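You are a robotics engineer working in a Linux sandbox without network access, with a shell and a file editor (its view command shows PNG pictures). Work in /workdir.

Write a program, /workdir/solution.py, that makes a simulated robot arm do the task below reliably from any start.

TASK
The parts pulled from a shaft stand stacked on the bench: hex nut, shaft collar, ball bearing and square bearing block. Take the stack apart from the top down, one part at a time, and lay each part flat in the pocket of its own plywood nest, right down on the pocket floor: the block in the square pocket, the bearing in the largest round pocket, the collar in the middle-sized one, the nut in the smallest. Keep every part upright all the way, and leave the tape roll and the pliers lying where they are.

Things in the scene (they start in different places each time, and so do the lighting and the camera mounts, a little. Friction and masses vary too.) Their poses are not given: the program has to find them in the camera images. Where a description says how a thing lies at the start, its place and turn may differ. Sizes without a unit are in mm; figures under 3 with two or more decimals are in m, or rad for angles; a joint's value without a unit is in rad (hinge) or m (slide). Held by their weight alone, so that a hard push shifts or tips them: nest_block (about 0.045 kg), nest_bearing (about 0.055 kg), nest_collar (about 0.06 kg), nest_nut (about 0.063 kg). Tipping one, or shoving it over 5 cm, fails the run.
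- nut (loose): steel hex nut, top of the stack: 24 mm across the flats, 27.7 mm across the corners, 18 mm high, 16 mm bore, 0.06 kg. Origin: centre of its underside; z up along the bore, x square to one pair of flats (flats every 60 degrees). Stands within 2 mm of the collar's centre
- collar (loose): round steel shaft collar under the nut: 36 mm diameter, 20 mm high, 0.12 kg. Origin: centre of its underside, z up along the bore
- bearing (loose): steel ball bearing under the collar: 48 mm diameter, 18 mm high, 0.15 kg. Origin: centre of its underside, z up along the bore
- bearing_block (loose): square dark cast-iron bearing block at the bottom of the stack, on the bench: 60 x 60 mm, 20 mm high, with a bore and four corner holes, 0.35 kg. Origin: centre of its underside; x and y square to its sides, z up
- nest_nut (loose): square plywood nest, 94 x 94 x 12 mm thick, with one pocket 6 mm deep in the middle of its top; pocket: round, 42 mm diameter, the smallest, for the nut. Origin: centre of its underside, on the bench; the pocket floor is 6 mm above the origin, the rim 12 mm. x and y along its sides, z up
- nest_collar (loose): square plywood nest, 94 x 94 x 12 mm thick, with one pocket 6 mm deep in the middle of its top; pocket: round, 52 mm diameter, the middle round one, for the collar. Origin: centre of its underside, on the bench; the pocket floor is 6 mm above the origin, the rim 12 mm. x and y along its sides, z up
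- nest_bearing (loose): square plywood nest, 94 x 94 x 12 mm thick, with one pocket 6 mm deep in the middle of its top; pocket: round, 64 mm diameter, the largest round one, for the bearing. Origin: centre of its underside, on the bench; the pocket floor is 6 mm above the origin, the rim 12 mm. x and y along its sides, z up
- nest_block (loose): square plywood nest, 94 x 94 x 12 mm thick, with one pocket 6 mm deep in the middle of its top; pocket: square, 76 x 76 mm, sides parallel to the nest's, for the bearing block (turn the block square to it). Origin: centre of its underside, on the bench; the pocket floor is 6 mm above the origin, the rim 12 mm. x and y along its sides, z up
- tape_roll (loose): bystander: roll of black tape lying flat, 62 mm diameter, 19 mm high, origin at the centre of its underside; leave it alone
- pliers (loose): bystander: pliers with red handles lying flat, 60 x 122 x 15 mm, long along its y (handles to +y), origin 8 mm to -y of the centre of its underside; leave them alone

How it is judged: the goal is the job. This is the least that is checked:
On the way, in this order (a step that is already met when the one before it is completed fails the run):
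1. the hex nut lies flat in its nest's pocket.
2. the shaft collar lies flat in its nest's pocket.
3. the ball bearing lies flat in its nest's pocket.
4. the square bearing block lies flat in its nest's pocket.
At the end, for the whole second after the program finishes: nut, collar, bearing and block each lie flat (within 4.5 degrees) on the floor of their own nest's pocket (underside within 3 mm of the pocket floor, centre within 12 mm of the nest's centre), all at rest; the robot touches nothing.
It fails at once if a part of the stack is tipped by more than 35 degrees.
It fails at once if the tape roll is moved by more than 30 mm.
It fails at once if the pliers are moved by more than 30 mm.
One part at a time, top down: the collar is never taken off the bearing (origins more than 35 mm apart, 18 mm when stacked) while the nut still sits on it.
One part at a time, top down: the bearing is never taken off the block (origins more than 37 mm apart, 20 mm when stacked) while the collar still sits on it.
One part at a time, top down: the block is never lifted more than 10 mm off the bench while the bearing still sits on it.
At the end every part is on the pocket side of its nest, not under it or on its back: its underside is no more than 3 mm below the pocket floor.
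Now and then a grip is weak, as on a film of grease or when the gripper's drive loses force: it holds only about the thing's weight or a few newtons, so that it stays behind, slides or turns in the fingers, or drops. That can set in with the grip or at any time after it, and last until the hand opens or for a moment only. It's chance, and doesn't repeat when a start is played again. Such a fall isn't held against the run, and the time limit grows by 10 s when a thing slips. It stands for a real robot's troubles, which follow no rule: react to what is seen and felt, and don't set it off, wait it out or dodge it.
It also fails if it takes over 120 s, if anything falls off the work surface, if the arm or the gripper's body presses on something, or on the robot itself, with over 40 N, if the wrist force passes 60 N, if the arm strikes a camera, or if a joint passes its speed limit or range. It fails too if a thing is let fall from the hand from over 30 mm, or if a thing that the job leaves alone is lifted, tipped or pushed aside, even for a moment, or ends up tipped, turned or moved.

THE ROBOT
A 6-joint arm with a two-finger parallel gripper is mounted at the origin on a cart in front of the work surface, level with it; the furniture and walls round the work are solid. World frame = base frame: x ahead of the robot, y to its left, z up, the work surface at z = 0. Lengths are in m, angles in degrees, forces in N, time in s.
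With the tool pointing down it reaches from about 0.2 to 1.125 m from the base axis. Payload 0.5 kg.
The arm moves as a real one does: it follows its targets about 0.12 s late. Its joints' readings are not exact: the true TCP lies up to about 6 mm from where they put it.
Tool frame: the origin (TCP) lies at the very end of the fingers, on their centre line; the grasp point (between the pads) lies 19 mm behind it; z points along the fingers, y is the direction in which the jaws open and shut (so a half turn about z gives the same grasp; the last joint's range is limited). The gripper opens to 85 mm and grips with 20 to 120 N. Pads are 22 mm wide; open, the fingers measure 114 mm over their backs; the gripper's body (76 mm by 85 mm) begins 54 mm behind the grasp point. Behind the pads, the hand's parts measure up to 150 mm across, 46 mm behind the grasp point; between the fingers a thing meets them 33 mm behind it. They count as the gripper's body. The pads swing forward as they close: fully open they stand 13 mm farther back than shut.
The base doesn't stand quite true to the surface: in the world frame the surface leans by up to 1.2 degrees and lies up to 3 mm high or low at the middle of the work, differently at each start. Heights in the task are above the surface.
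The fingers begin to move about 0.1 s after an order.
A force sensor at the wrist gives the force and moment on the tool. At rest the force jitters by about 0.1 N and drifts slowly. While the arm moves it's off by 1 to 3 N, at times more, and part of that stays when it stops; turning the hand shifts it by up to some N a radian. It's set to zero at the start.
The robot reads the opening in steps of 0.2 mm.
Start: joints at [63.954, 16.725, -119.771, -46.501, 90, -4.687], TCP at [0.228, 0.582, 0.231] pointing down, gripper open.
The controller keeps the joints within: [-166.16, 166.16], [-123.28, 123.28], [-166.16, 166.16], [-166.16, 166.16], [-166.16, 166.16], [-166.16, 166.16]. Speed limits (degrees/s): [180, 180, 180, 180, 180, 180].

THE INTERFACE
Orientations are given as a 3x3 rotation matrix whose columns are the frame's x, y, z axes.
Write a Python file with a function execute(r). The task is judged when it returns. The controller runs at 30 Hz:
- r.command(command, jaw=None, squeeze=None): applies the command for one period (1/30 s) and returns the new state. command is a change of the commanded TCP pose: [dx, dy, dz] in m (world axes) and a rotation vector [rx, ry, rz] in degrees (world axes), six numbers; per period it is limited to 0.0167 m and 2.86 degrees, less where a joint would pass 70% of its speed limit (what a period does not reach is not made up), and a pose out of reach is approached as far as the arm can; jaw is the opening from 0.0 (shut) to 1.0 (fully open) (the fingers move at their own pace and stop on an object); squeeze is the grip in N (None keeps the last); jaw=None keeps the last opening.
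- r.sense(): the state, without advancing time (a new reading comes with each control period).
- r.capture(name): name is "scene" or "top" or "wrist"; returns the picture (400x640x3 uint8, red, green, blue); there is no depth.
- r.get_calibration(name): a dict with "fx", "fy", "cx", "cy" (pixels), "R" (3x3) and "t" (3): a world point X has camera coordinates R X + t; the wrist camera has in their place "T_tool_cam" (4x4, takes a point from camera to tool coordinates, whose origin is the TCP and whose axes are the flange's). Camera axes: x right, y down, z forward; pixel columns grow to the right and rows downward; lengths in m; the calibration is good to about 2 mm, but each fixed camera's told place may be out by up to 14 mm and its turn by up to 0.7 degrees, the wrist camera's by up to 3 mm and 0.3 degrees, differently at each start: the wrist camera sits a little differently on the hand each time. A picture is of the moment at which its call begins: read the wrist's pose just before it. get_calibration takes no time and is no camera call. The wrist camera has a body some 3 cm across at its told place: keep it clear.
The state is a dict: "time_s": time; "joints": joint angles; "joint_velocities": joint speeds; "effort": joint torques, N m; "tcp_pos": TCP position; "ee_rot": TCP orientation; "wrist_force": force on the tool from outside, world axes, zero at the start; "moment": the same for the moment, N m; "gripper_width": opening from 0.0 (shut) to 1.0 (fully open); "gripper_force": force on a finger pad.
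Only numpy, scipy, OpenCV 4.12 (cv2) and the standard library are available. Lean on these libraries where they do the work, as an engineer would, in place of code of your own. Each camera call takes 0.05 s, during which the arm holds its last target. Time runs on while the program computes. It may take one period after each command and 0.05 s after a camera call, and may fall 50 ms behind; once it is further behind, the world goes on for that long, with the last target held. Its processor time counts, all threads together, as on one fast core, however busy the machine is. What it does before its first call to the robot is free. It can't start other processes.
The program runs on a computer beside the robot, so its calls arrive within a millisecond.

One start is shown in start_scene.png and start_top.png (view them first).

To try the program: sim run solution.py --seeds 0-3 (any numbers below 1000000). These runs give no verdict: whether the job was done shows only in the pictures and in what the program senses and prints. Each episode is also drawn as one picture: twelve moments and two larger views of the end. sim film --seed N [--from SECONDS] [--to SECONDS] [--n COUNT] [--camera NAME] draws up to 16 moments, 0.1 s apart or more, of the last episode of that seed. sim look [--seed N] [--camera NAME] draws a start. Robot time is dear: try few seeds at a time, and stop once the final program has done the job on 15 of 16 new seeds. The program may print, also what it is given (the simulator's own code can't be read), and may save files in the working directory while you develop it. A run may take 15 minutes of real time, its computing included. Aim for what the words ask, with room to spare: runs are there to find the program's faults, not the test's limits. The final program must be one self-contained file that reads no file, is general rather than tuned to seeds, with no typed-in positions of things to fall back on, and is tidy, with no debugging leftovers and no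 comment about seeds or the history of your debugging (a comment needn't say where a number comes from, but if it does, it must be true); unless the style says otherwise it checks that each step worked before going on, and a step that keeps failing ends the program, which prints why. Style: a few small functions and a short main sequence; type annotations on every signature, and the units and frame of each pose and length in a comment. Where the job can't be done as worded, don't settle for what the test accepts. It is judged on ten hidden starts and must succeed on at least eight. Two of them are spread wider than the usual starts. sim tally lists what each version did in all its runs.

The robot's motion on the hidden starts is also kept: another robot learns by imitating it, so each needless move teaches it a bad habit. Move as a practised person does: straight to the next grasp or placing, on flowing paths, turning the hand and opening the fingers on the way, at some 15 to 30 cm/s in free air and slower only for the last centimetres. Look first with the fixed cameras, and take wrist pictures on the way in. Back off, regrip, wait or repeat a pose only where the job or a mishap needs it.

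View /workdir/start_scene.png

View /workdir/start_top.png

```bash
cd /workdir; ls -la; sim --help; sim run --help; sim film --help; sim look --help; nproc; python3 -c "import cv2,scipy,numpy;print(cv2.__version__,scipy.__version__,numpy.__version__)"
```

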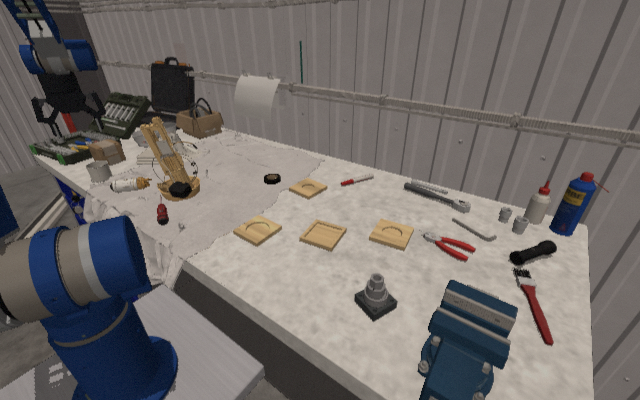

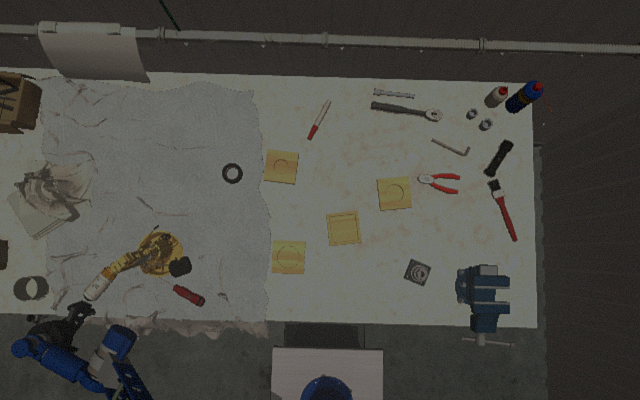

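```text
total 824
drwxr-xr-x  3 agent agent   4096 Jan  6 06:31 .
drwxr-xr-x 23 root  root    4096 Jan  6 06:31 ..
drwxr-xr-x  2 agent agent   4096 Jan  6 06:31 pics
-rw-r--r--  1 agent agent 402062 Jan  1  1970 start_scene.png
-rw-r--r--  1 agent agent 425688 Jan  1  1970 start_top.png
usage: sim [-h] {run,look,film,tally} ...

positional arguments:
  {run,look,film,tally}

options:
  -h, --help            show this help message and exit
usage: sim run [-h] [--seeds SEEDS] [--film] program

positional arguments:
  program

options:
  -h, --help     show this help message and exit
  --seeds SEEDS
  --film
usage: sim film [-h] [--seed SEED] [--from START] [--to STOP] [--n N]
                [--camera CAMERA]

options:
  -h, --help       show this help message and exit
  --seed SEED
  --from START
  --to STOP
  --n N
  --camera CAMERA
usage: sim look [-h] [--seed SEED] [--camera CAMERA]

options:
  -h, --help       show this help message and exit
  --seed SEED
  --camera CAMERA
4
4.12.0 1.16.1 2.3.5
```

```bash
cd /workdir; ls pics; for s in 1 2 3; do sim look --seed $s; done; sim look --seed 1 --camera wrist; sim tally; ls pics
```

```text
picture: /workdir/pics/look_1.png
picture: /workdir/pics/look_2.png
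picture: /workdir/pics/look_3.png
picture: /workdir/pics/look_4.png
no runs yet
look_1.png
look_2.png
look_3.png
look_4.png
```

View /workdir/pics/look_1.png

View /workdir/pics/look_2.png

View /workdir/pics/look_3.png

View /workdir/pics/look_4.png

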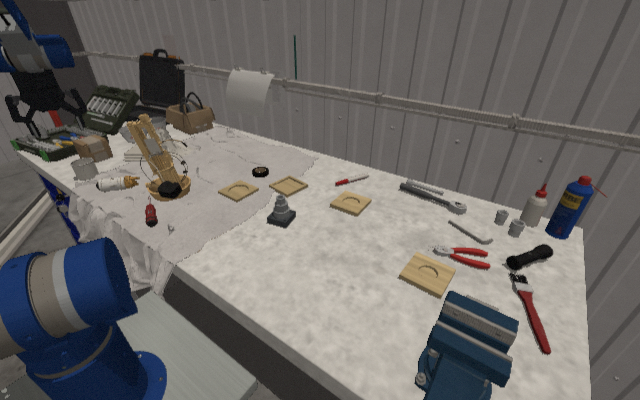

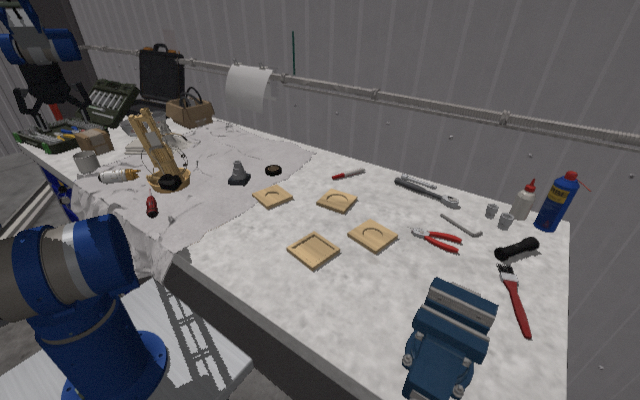

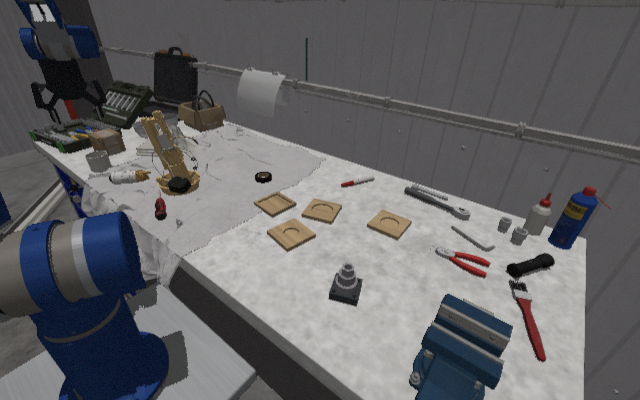

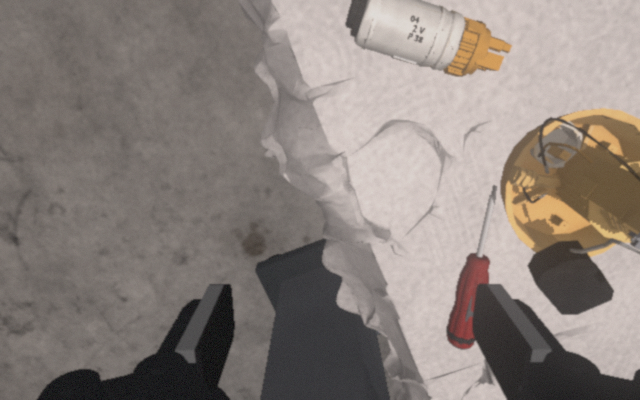

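```bash
cd /workdir; mkdir -p data; cat > probe0.py <<'E'
import pickle, numpy as np, glob
def execute(r):
    d={'state':r.sense()}
    for n in ('scene','top','wrist'):
        d[n]=r.capture(n); d['cal_'+n]=r.get_calibration(n)
    import hashlib
    k=len(glob.glob('/workdir/data/start_*.pkl'))
    h=hashlib.md5(d['top'].tobytes()).hexdigest()[:6]
    pickle.dump(d,open(f'/workdir/data/start_{h}.pkl','wb'))
    np.set_printoptions(precision=4,suppress=True)
    print(h)
    for n in ('scene','top','wrist'): print(n,d['cal_'+n])
    print(d['state'])
E
time sim run probe0.py --seeds 0-1; ls data pics
```

```text
seed 0: ran (1.45 s)
  peaks (forces smoothed over 0.04 s; joint_speed as a share of its limit): {'wrist_N': 0.05, 'joint_speed': 0.0}
  printed:
    ab8707
    scene {'fx': 302.2839515877695, 'fy': 302.2839515877695, 'cx': 315.4116937930079, 'cy': 197.14248476879797, 'R': array([[ 0.5736, -0.818 , -0.0437],
           [-0.4541, -0.2731, -0.8481],
           [ 0.6818,  0.5063, -0.5281]]), 't': array([-0.3115,  0.3075,  0.4987])}
    top {'fx': 468.6767960838884, 'fy': 468.6767960838884, 'cx': 323.56325274797774, 'cy': 197.71794654571096, 'R': array([[-0.003 , -0.9999, -0.0098],
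           [-0.9934,  0.0041, -0.1147],
           [ 0.1148,  0.0094, -0.9933]]), 't': array([0.036 , 0.5802, 1.3193])}
    wrist {'fx': 419.45279919414514, 'fy': 419.45279919414514, 'cx': 326.761440505564, 'cy': 198.33200917227154, 'T_tool_cam': array([[-0.0002, -0.9472, -0.3205,  0.0813],
           [ 1.    , -0.0003,  0.0005, -0.0113],
           [-0.0006, -0.3205,  0.9472, -0.1428],
           [ 0.    ,  0.    ,  0.    ,  1.    ]])}
    {'time_s': 0.0, 'joints': array([  63.9537,   16.7698, -119.8477,  -46.4707,   90.0004,   -4.6871]), 'joint_velocities': array([ 0.0309,  0.0044, -0.1163, -0.0337, -0.0191, -0.0015]), 'effort': array([ -0.0248, -17.4766,   9.1896,  -1.8014,  -0.0131,   0.0205]), 'tcp_pos': array([0.2273, 0.5813, 0.2301]), 'ee_rot': array([[ 0.3642,  0.9313, -0.0011],
           [ 0.9313, -0.3642, -0.0023],
           [-0.0026, -0.0002, -1.    ]]), 'wrist_force': array([0., 0., 0.]), 'moment': array([-0.    , -0.0005,  0.0003]), 'gripper_force': 0.0, 'gripper_width': 1.0000936768149882}
seed 1: ran (1.45 s)
  peaks (forces smoothed over 0.04 s; joint_speed as a share of its limit): {'wrist_N': 0.06, 'joint_speed': 0.0}
  printed:
    59c8ef
    scene {'fx': 302.2839515877695, 'fy': 302.2839515877695, 'cx': 315.4116937930079, 'cy': 197.14248476879797, 'R': array([[ 0.5843, -0.8114, -0.0147],
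           [-0.444 , -0.3044, -0.8427],
           [ 0.6793,  0.4989, -0.5381]]), 't': array([-0.3177,  0.318 ,  0.4718])}
    top {'fx': 468.6767960838884, 'fy': 468.6767960838884, 'cx': 323.56325274797774, 'cy': 197.71794654571096, 'R': array([[-0.0189, -0.9998,  0.001 ],
           [-0.997 ,  0.0188, -0.0749],
           [ 0.0748, -0.0025, -0.9972]]), 't': array([0.0372, 0.5375, 1.3294])}
    wrist {'fx': 419.45279919414514, 'fy': 419.45279919414514, 'cx': 326.761440505564, 'cy': 198.33200917227154, 'T_tool_cam': array([[-0.0002, -0.9472, -0.3205,  0.0813],
           [ 1.    , -0.0003,  0.0005, -0.0112],
           [-0.0006, -0.3205,  0.9472, -0.1427],
           [ 0.    ,  0.    ,  0.    ,  1.    ]])}
    {'time_s': 0.0, 'joints': array([  63.9548,   16.7693, -119.8495,  -46.4707,   90.0007,   -4.6867]), 'joint_velocities': array([ 0.018 ,  0.0533, -0.1374,  0.1012,  0.0904,  0.0728]), 'effort': array([ -0.2388, -17.2087,   9.3739,  -1.8072,   0.0359,   0.0477]), 'tcp_pos': array([0.2272, 0.5813, 0.2301]), 'ee_rot': array([[ 0.3642,  0.9313, -0.0011],
           [ 0.9313, -0.3642, -0.0023],
           [-0.0026, -0.0002, -1.    ]]), 'wrist_force': array([0., 0., 0.]), 'moment': array([0.0055, 0.0037, 0.0021]), 'gripper_force': 0.0, 'gripper_width': 1.0000936768149882}
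2 run
data:
start_59c8ef.pkl
start_ab8707.pkl

pics:
look_1.png
look_2.png
look_3.png
look_4.png

real	0m5.526s
user	0m0.021s
sys	0m0.010s
```

```bash
cd /workdir; rm data/*; cat > probe0.py <<'E'
import pickle, hashlib
def execute(r):
    d={'state':r.sense()}
    for n in ('scene','top','wrist'):
        d[n]=r.capture(n); d['cal_'+n]=r.get_calibration(n)
    h=hashlib.md5(d['top'].tobytes()).hexdigest()[:6]
    pickle.dump(d,open(f'/workdir/data/start_{h}.pkl','wb'))
    print('ID',h)
E
sim run probe0.py --seeds 0-19 > log0.txt; python3 - <<'E'
import re,os
t=open('log0.txt').read()
for s,h in re.findall(r'seed (\d+):.*?ID (\w+)',t,re.S): os.rename(f'data/start_{h}.pkl',f'data/s{s}.pkl')
E
ls data
cat > view0.py <<'E'
import pickle,numpy as np,cv2
def ortho(img,c,z=0.012,res=0.002):
    xs=np.arange(0.85,0.2,-res); ys=np.arange(0.5,-0.5,-res)
    X,Y=np.meshgrid(xs,ys,indexing='ij'); P=np.stack([X,Y,np.full_like(X,z)],-1)@c['R'].T+c['t']
    return cv2.remap(img,(P[...,0]/P[...,2]*c['fx']+c['cx']).astype('f4'),(P[...,1]/P[...,2]*c['fy']+c['cy']).astype('f4'),cv2.INTER_CUBIC)
ims=[]
for s in range(20):
    d=pickle.load(open(f'data/s{s}.pkl','rb')); ims.append(ortho(d['top'],d['cal_top']))
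cv2.imwrite('pics/tops.png',np.vstack([np.hstack(ims[i:i+4]) for i in range(0,20,4)])[...,::-1])
E
python3 view0.py
```

View /workdir/pics/tops.png

```text
s0.pkl
s1.pkl
s10.pkl
s11.pkl
s12.pkl
s13.pkl
s14.pkl
s15.pkl
s16.pkl
s17.pkl
s18.pkl
s19.pkl
s2.pkl
s3.pkl
s4.pkl
s5.pkl
s6.pkl
s7.pkl
s8.pkl
s9.pkl
```

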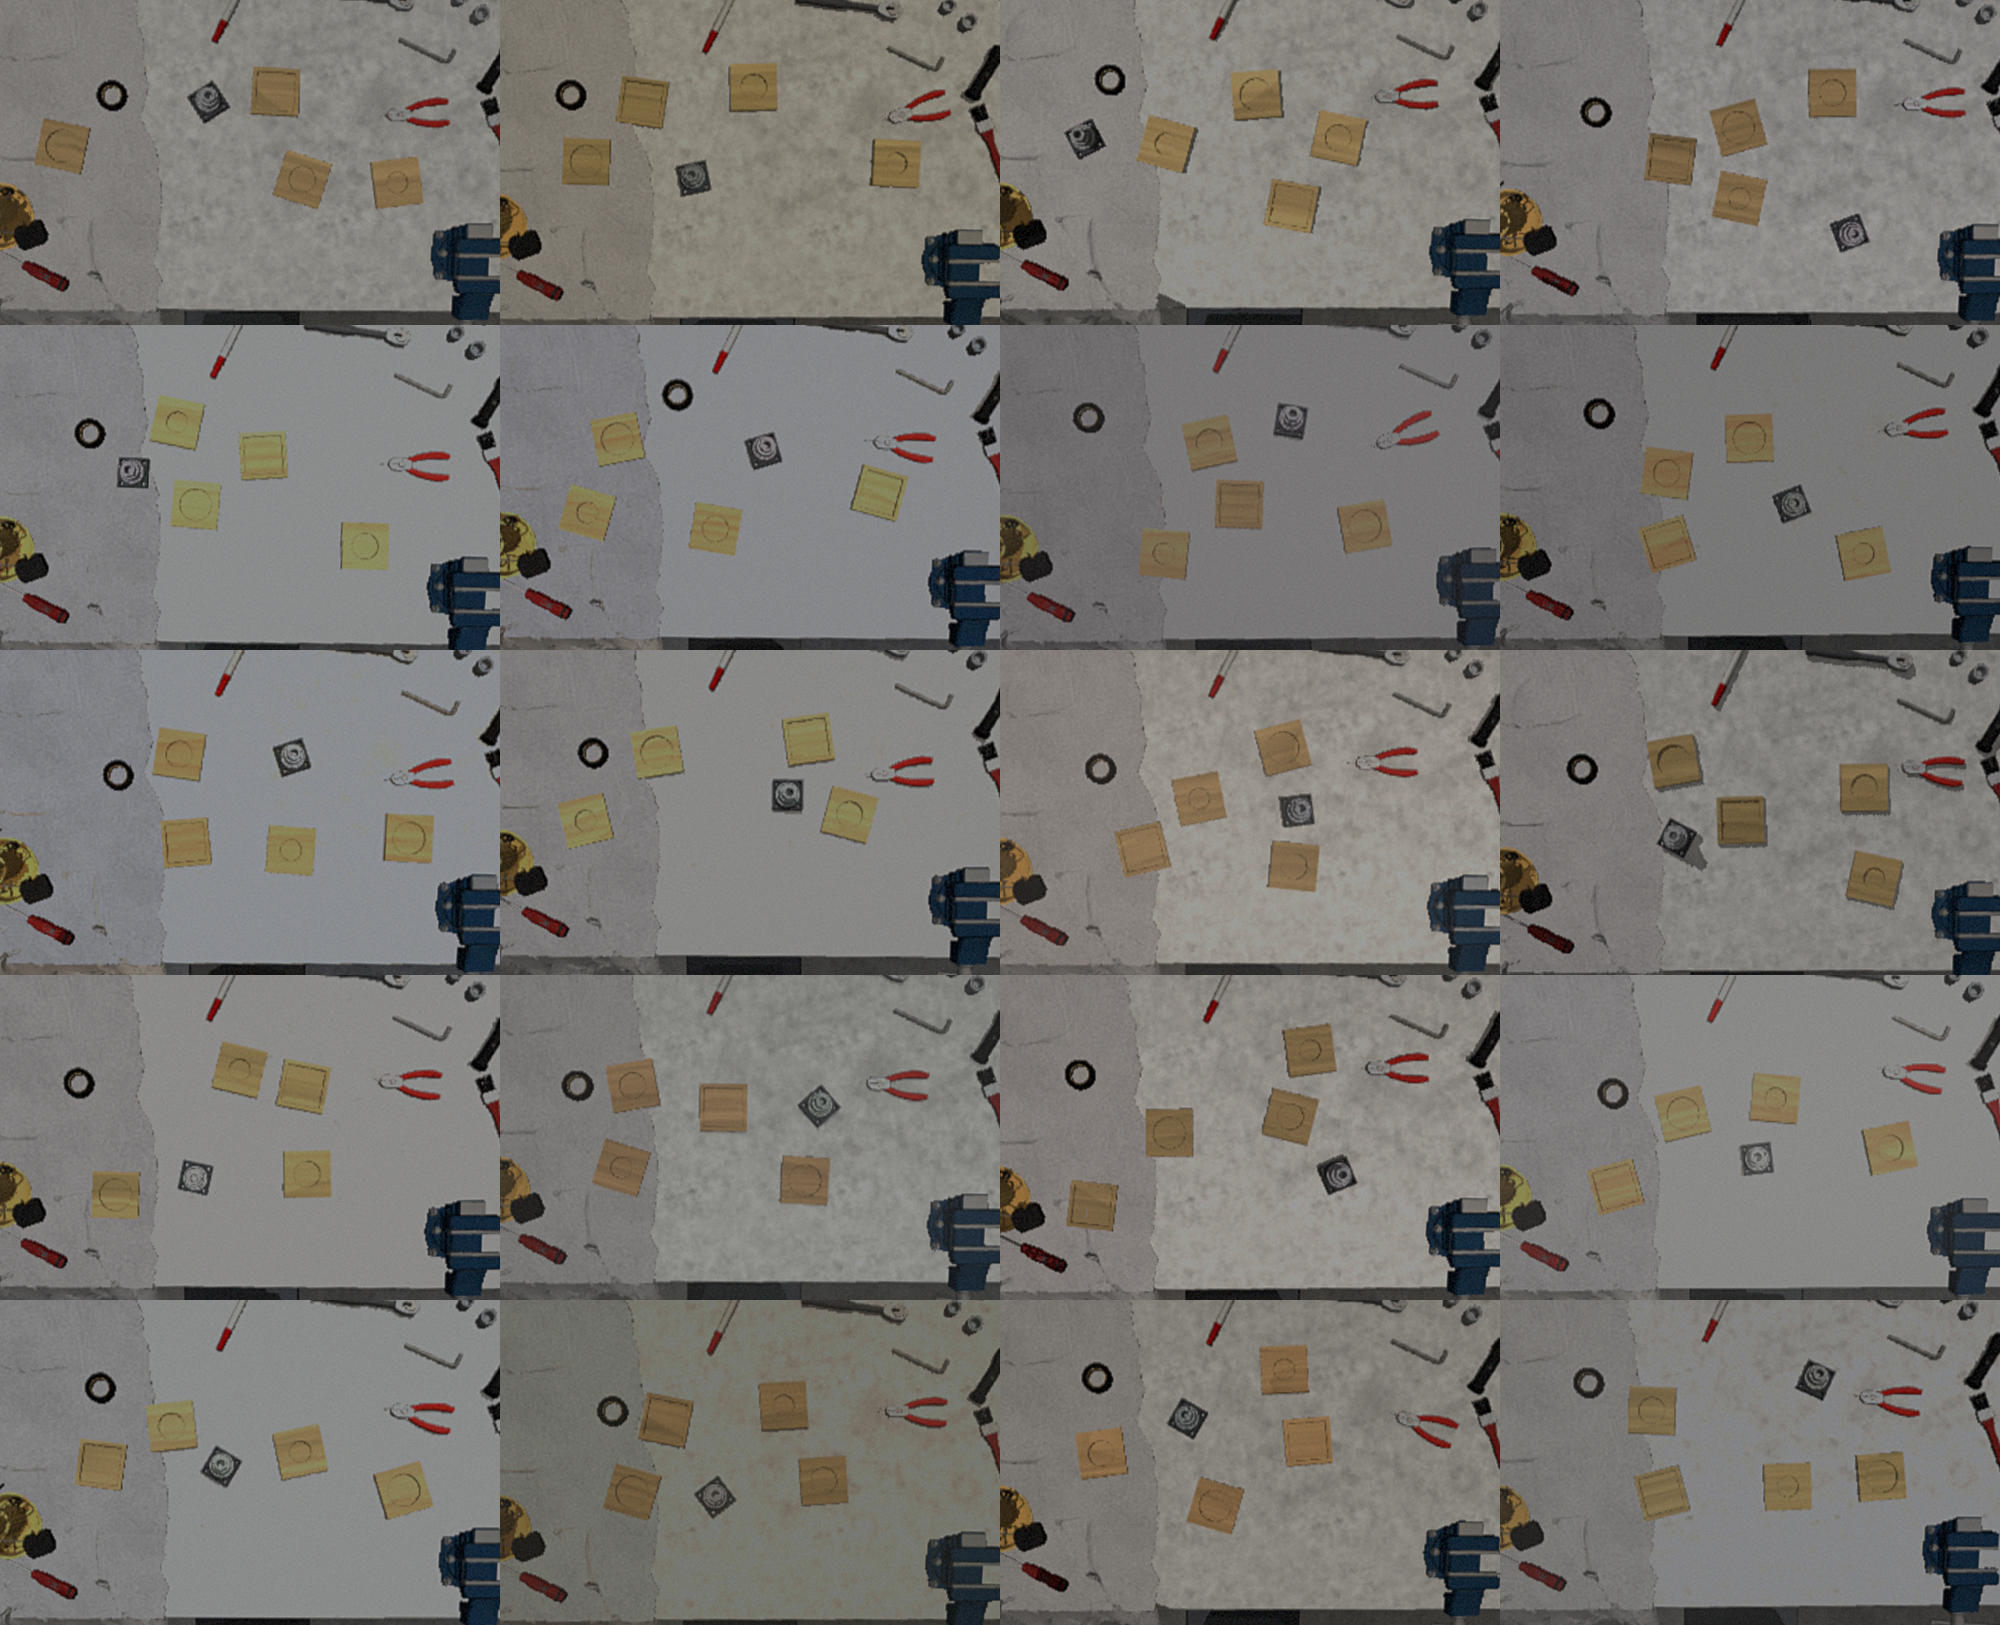

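```bash
cd /workdir; cat > coarse.py <<'E'
import pickle,numpy as np,cv2,time
def project(c,P):
    Q=P@c['R'].T+c['t']; return Q[...,:2]/Q[...,2:]*[c['fx'],c['fy']]+[c['cx'],c['cy']]
def patch(img,c,ctr,yaw,half,res):
    g=np.arange(-half,half+res/2,res); U,V=np.meshgrid(g,g,indexing='ij')
    co,si=np.cos(yaw),np.sin(yaw)
    P=np.stack([ctr[0]+co*U-si*V,ctr[1]+si*U+co*V,np.full_like(U,ctr[2])],-1)
    return cv2.remap(img,project(c,P).astype('f4'),None,cv2.INTER_CUBIC)
def nests(img,c):
    res=0.002;ctr=(0.55,0,0.012);half=0.56
    o=patch(img,c,ctr,0,half,res)
    f=cv2.GaussianBlur(o.astype('f4'),(0,0),1.2)+1
    y=np.log(np.sqrt(f[...,0]*f[...,1])/f[...,2]); y-=np.median(y[150:400,150:400])
    m=((y>0.2)&(f[...,1]>0.6*f[...,0])).astype('u1')
    m=cv2.morphologyEx(m,cv2.MORPH_CLOSE,np.ones((3,3),'u1'))
    m=cv2.morphologyEx(m,cv2.MORPH_OPEN,np.ones((9,9),'u1'))
    out=[]
    for k in cv2.findContours(m,cv2.RETR_EXTERNAL,cv2.CHAIN_APPROX_NONE)[0]:
        (v,u),(w,h),a=cv2.minAreaRect(k)
        if min(w,h)*res>0.06:
            out.append((ctr[0]-half+u*res,ctr[1]-half+v*res,np.radians((-a+45)%90-45),w*res,h*res,cv2.contourArea(k)/w/h))
    return out
if __name__=='__main__':
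    rows=[]
    np.set_printoptions(precision=3,suppress=True)
    for s in range(20):
        d=pickle.load(open(f'data/s{s}.pkl','rb'))
        t=time.time();N=nests(d['top'],d['cal_top']);t=time.time()-t
        print(s,round(t,3),np.array(N))
        N=[n for n in N if n[5]>0.88][:4]
        rows.append(np.hstack([patch(d[k],d['cal_'+k],(n[0],n[1],0.012),n[2],0.06,0.001) for k in('top','scene') for n in N]))
    cv2.imwrite('pics/crops.png',np.hstack([np.vstack(rows[:10]),np.vstack(rows[10:])])[...,::-1])
E
python3 coarse.py
```

View /workdir/pics/crops.png

```text
0 0.048 [[ 0.668 -0.05  -0.036  0.093  0.095  0.949]
 [ 0.559  0.377 -0.205  0.095  0.093  0.944]
 [ 0.492 -0.104 -0.303  0.094  0.094  0.933]
 [ 0.486 -0.293  0.124  0.094  0.095  0.941]
 [ 0.417  0.496  0.     0.134  0.128  0.719]]
1 0.024 [[ 0.677 -0.006  0.     0.094  0.092  0.973]
 [ 0.647  0.216 -0.149  0.094  0.094  0.939]
 [ 0.528  0.329  0.     0.092  0.094  0.959]
 [ 0.524 -0.292 -0.045  0.095  0.094  0.95 ]
 [ 0.397  0.503  0.     0.134  0.114  0.754]]
2 0.023 [[ 0.661 -0.012  0.077  0.095  0.095  0.95 ]
 [ 0.575 -0.176 -0.211  0.096  0.094  0.942]
 [ 0.563  0.169 -0.271  0.096  0.094  0.939]
 [ 0.439 -0.082 -0.183  0.095  0.094  0.948]
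 [ 0.419  0.499  0.     0.134  0.122  0.744]]
3 0.026 [[ 0.665 -0.164  0.     0.094  0.092  0.991]
 [ 0.596  0.024  0.273  0.094  0.093  0.936]
 [ 0.532  0.16  -0.117  0.094  0.093  0.931]
 [ 0.454  0.022 -0.197  0.093  0.093  0.938]
 [ 0.405  0.486 -0.507  0.132  0.137  0.703]]
4 0.023 [[ 0.656  0.146 -0.205  0.094  0.094  0.943]
 [ 0.59  -0.026  0.059  0.093  0.093  0.949]
 [ 0.491  0.11  -0.091  0.093  0.093  0.945]
 [ 0.408 -0.229  0.     0.092  0.094  0.969]
 [ 0.402  0.496  0.     0.132  0.128  0.718]]
5 0.025 [[ 0.623  0.266  0.197  0.095  0.095  0.938]
 [ 0.515 -0.258 -0.269  0.095  0.094  0.944]
 [ 0.476  0.326 -0.278  0.095  0.094  0.933]
 [ 0.443  0.07  -0.165  0.094  0.094  0.945]
 [ 0.41   0.495  0.     0.132  0.13   0.732]]
6 0.023 [[ 0.616  0.082  0.211  0.094  0.093  0.943]
 [ 0.492  0.022  0.     0.092  0.092  0.973]
 [ 0.448 -0.229  0.165  0.093  0.094  0.947]
 [ 0.394  0.173 -0.095  0.093  0.093  0.951]
 [ 0.404  0.496 -0.644  0.127  0.136  0.703]]
7 0.022 [[ 0.625  0.002  0.036  0.094  0.094  0.956]
 [ 0.555  0.168 -0.13   0.095  0.094  0.941]
 [ 0.412  0.167  0.298  0.094  0.094  0.938]
 [ 0.394 -0.226  0.197  0.093  0.094  0.947]
 [ 0.407  0.494  0.     0.134  0.132  0.712]]
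8 0.023 [[ 0.642  0.142 -0.157  0.096  0.096  0.94 ]
 [ 0.474 -0.317 -0.042  0.097  0.095  0.955]
 [ 0.466  0.129  0.083  0.095  0.096  0.945]
 [ 0.45  -0.081 -0.077  0.096  0.095  0.949]
 [ 0.409  0.493 -0.689  0.131  0.137  0.732]]
9 0.023 [[ 0.672 -0.116  0.137  0.096  0.094  0.946]
 [ 0.646  0.187  0.165  0.095  0.094  0.943]
 [ 0.521 -0.198 -0.266  0.095  0.095  0.938]
 [ 0.509  0.33   0.245  0.094  0.094  0.937]
 [ 0.424  0.497  0.     0.132  0.126  0.723]]
10 0.023 [[ 0.655 -0.065  0.245  0.093  0.093  0.942]
 [ 0.553  0.103  0.188  0.092  0.092  0.937]
 [ 0.452  0.216  0.231  0.092  0.093  0.937]
 [ 0.418 -0.087 -0.095  0.093  0.092  0.946]
 [ 0.408  0.498  0.     0.132  0.124  0.702]]
11 0.022 [[ 0.628  0.153  0.18   0.095  0.094  0.941]
 [ 0.575 -0.227  0.     0.094  0.094  0.967]
 [ 0.51   0.02   0.     0.092  0.092  0.975]
 [ 0.393 -0.247 -0.219  0.095  0.094  0.943]
 [ 0.39   0.495 -0.651  0.127  0.135  0.711]]
12 0.022 [[ 0.661  0.022 -0.237  0.094  0.095  0.946]
 [ 0.628 -0.106 -0.191  0.094  0.095  0.944]
 [ 0.452 -0.114  0.     0.092  0.092  0.988]
 [ 0.411  0.271  0.     0.094  0.094  0.952]
 [ 0.411  0.499  0.     0.13   0.122  0.742]]
13 0.022 [[ 0.629  0.235  0.175  0.093  0.094  0.935]
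 [ 0.586  0.054  0.     0.092  0.092  0.991]
 [ 0.465  0.258 -0.298  0.094  0.092  0.943]
 [ 0.44  -0.109 -0.05   0.093  0.093  0.95 ]
 [ 0.421  0.5    0.     0.13   0.12   0.748]]
14 0.023 [[ 0.7   -0.119  0.13   0.094  0.094  0.941]
 [ 0.567 -0.08  -0.245  0.094  0.094  0.938]
 [ 0.536  0.162  0.     0.092  0.092  0.973]
 [ 0.39   0.317 -0.105  0.094  0.092  0.94 ]
 [ 0.402  0.5    0.     0.132  0.12   0.728]]
15 0.021 [[ 0.604 -0.05  -0.087  0.093  0.094  0.948]
 [ 0.573  0.135  0.229  0.094  0.094  0.941]
 [ 0.504 -0.279  0.209  0.092  0.094  0.949]
 [ 0.427  0.27   0.269  0.094  0.095  0.938]
 [ 0.406  0.499  0.     0.132  0.122  0.735]]
16 0.022 [[ 0.598  0.158  0.107  0.096  0.095  0.94 ]
 [ 0.547 -0.1    0.209  0.095  0.095  0.94 ]
 [ 0.522  0.299 -0.136  0.095  0.094  0.938]
 [ 0.47  -0.306  0.286  0.095  0.097  0.945]
 [ 0.399  0.486 -0.549  0.132  0.137  0.706]]
17 0.023 [[ 0.639 -0.066  0.062  0.094  0.093  0.953]
 [ 0.611  0.169 -0.197  0.094  0.094  0.938]
 [ 0.49  -0.146  0.067  0.093  0.093  0.95 ]
 [ 0.467  0.237 -0.278  0.094  0.092  0.933]
 [ 0.394  0.5    0.     0.132  0.12   0.721]]
18 0.024 [[ 0.712 -0.068  0.038  0.094  0.093  0.956]
 [ 0.568 -0.115  0.077  0.093  0.093  0.95 ]
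 [ 0.544  0.298  0.137  0.093  0.094  0.939]
 [ 0.439  0.07  -0.284  0.093  0.093  0.938]
 [ 0.413  0.498  0.     0.13   0.124  0.73 ]]
19 0.023 [[ 0.63   0.197  0.     0.092  0.094  0.96 ]
 [ 0.497 -0.262  0.083  0.093  0.095  0.951]
 [ 0.478 -0.074  0.     0.092  0.092  0.969]
 [ 0.464  0.178  0.257  0.093  0.093  0.943]
 [ 0.416  0.501  0.     0.132  0.118  0.734]]
```

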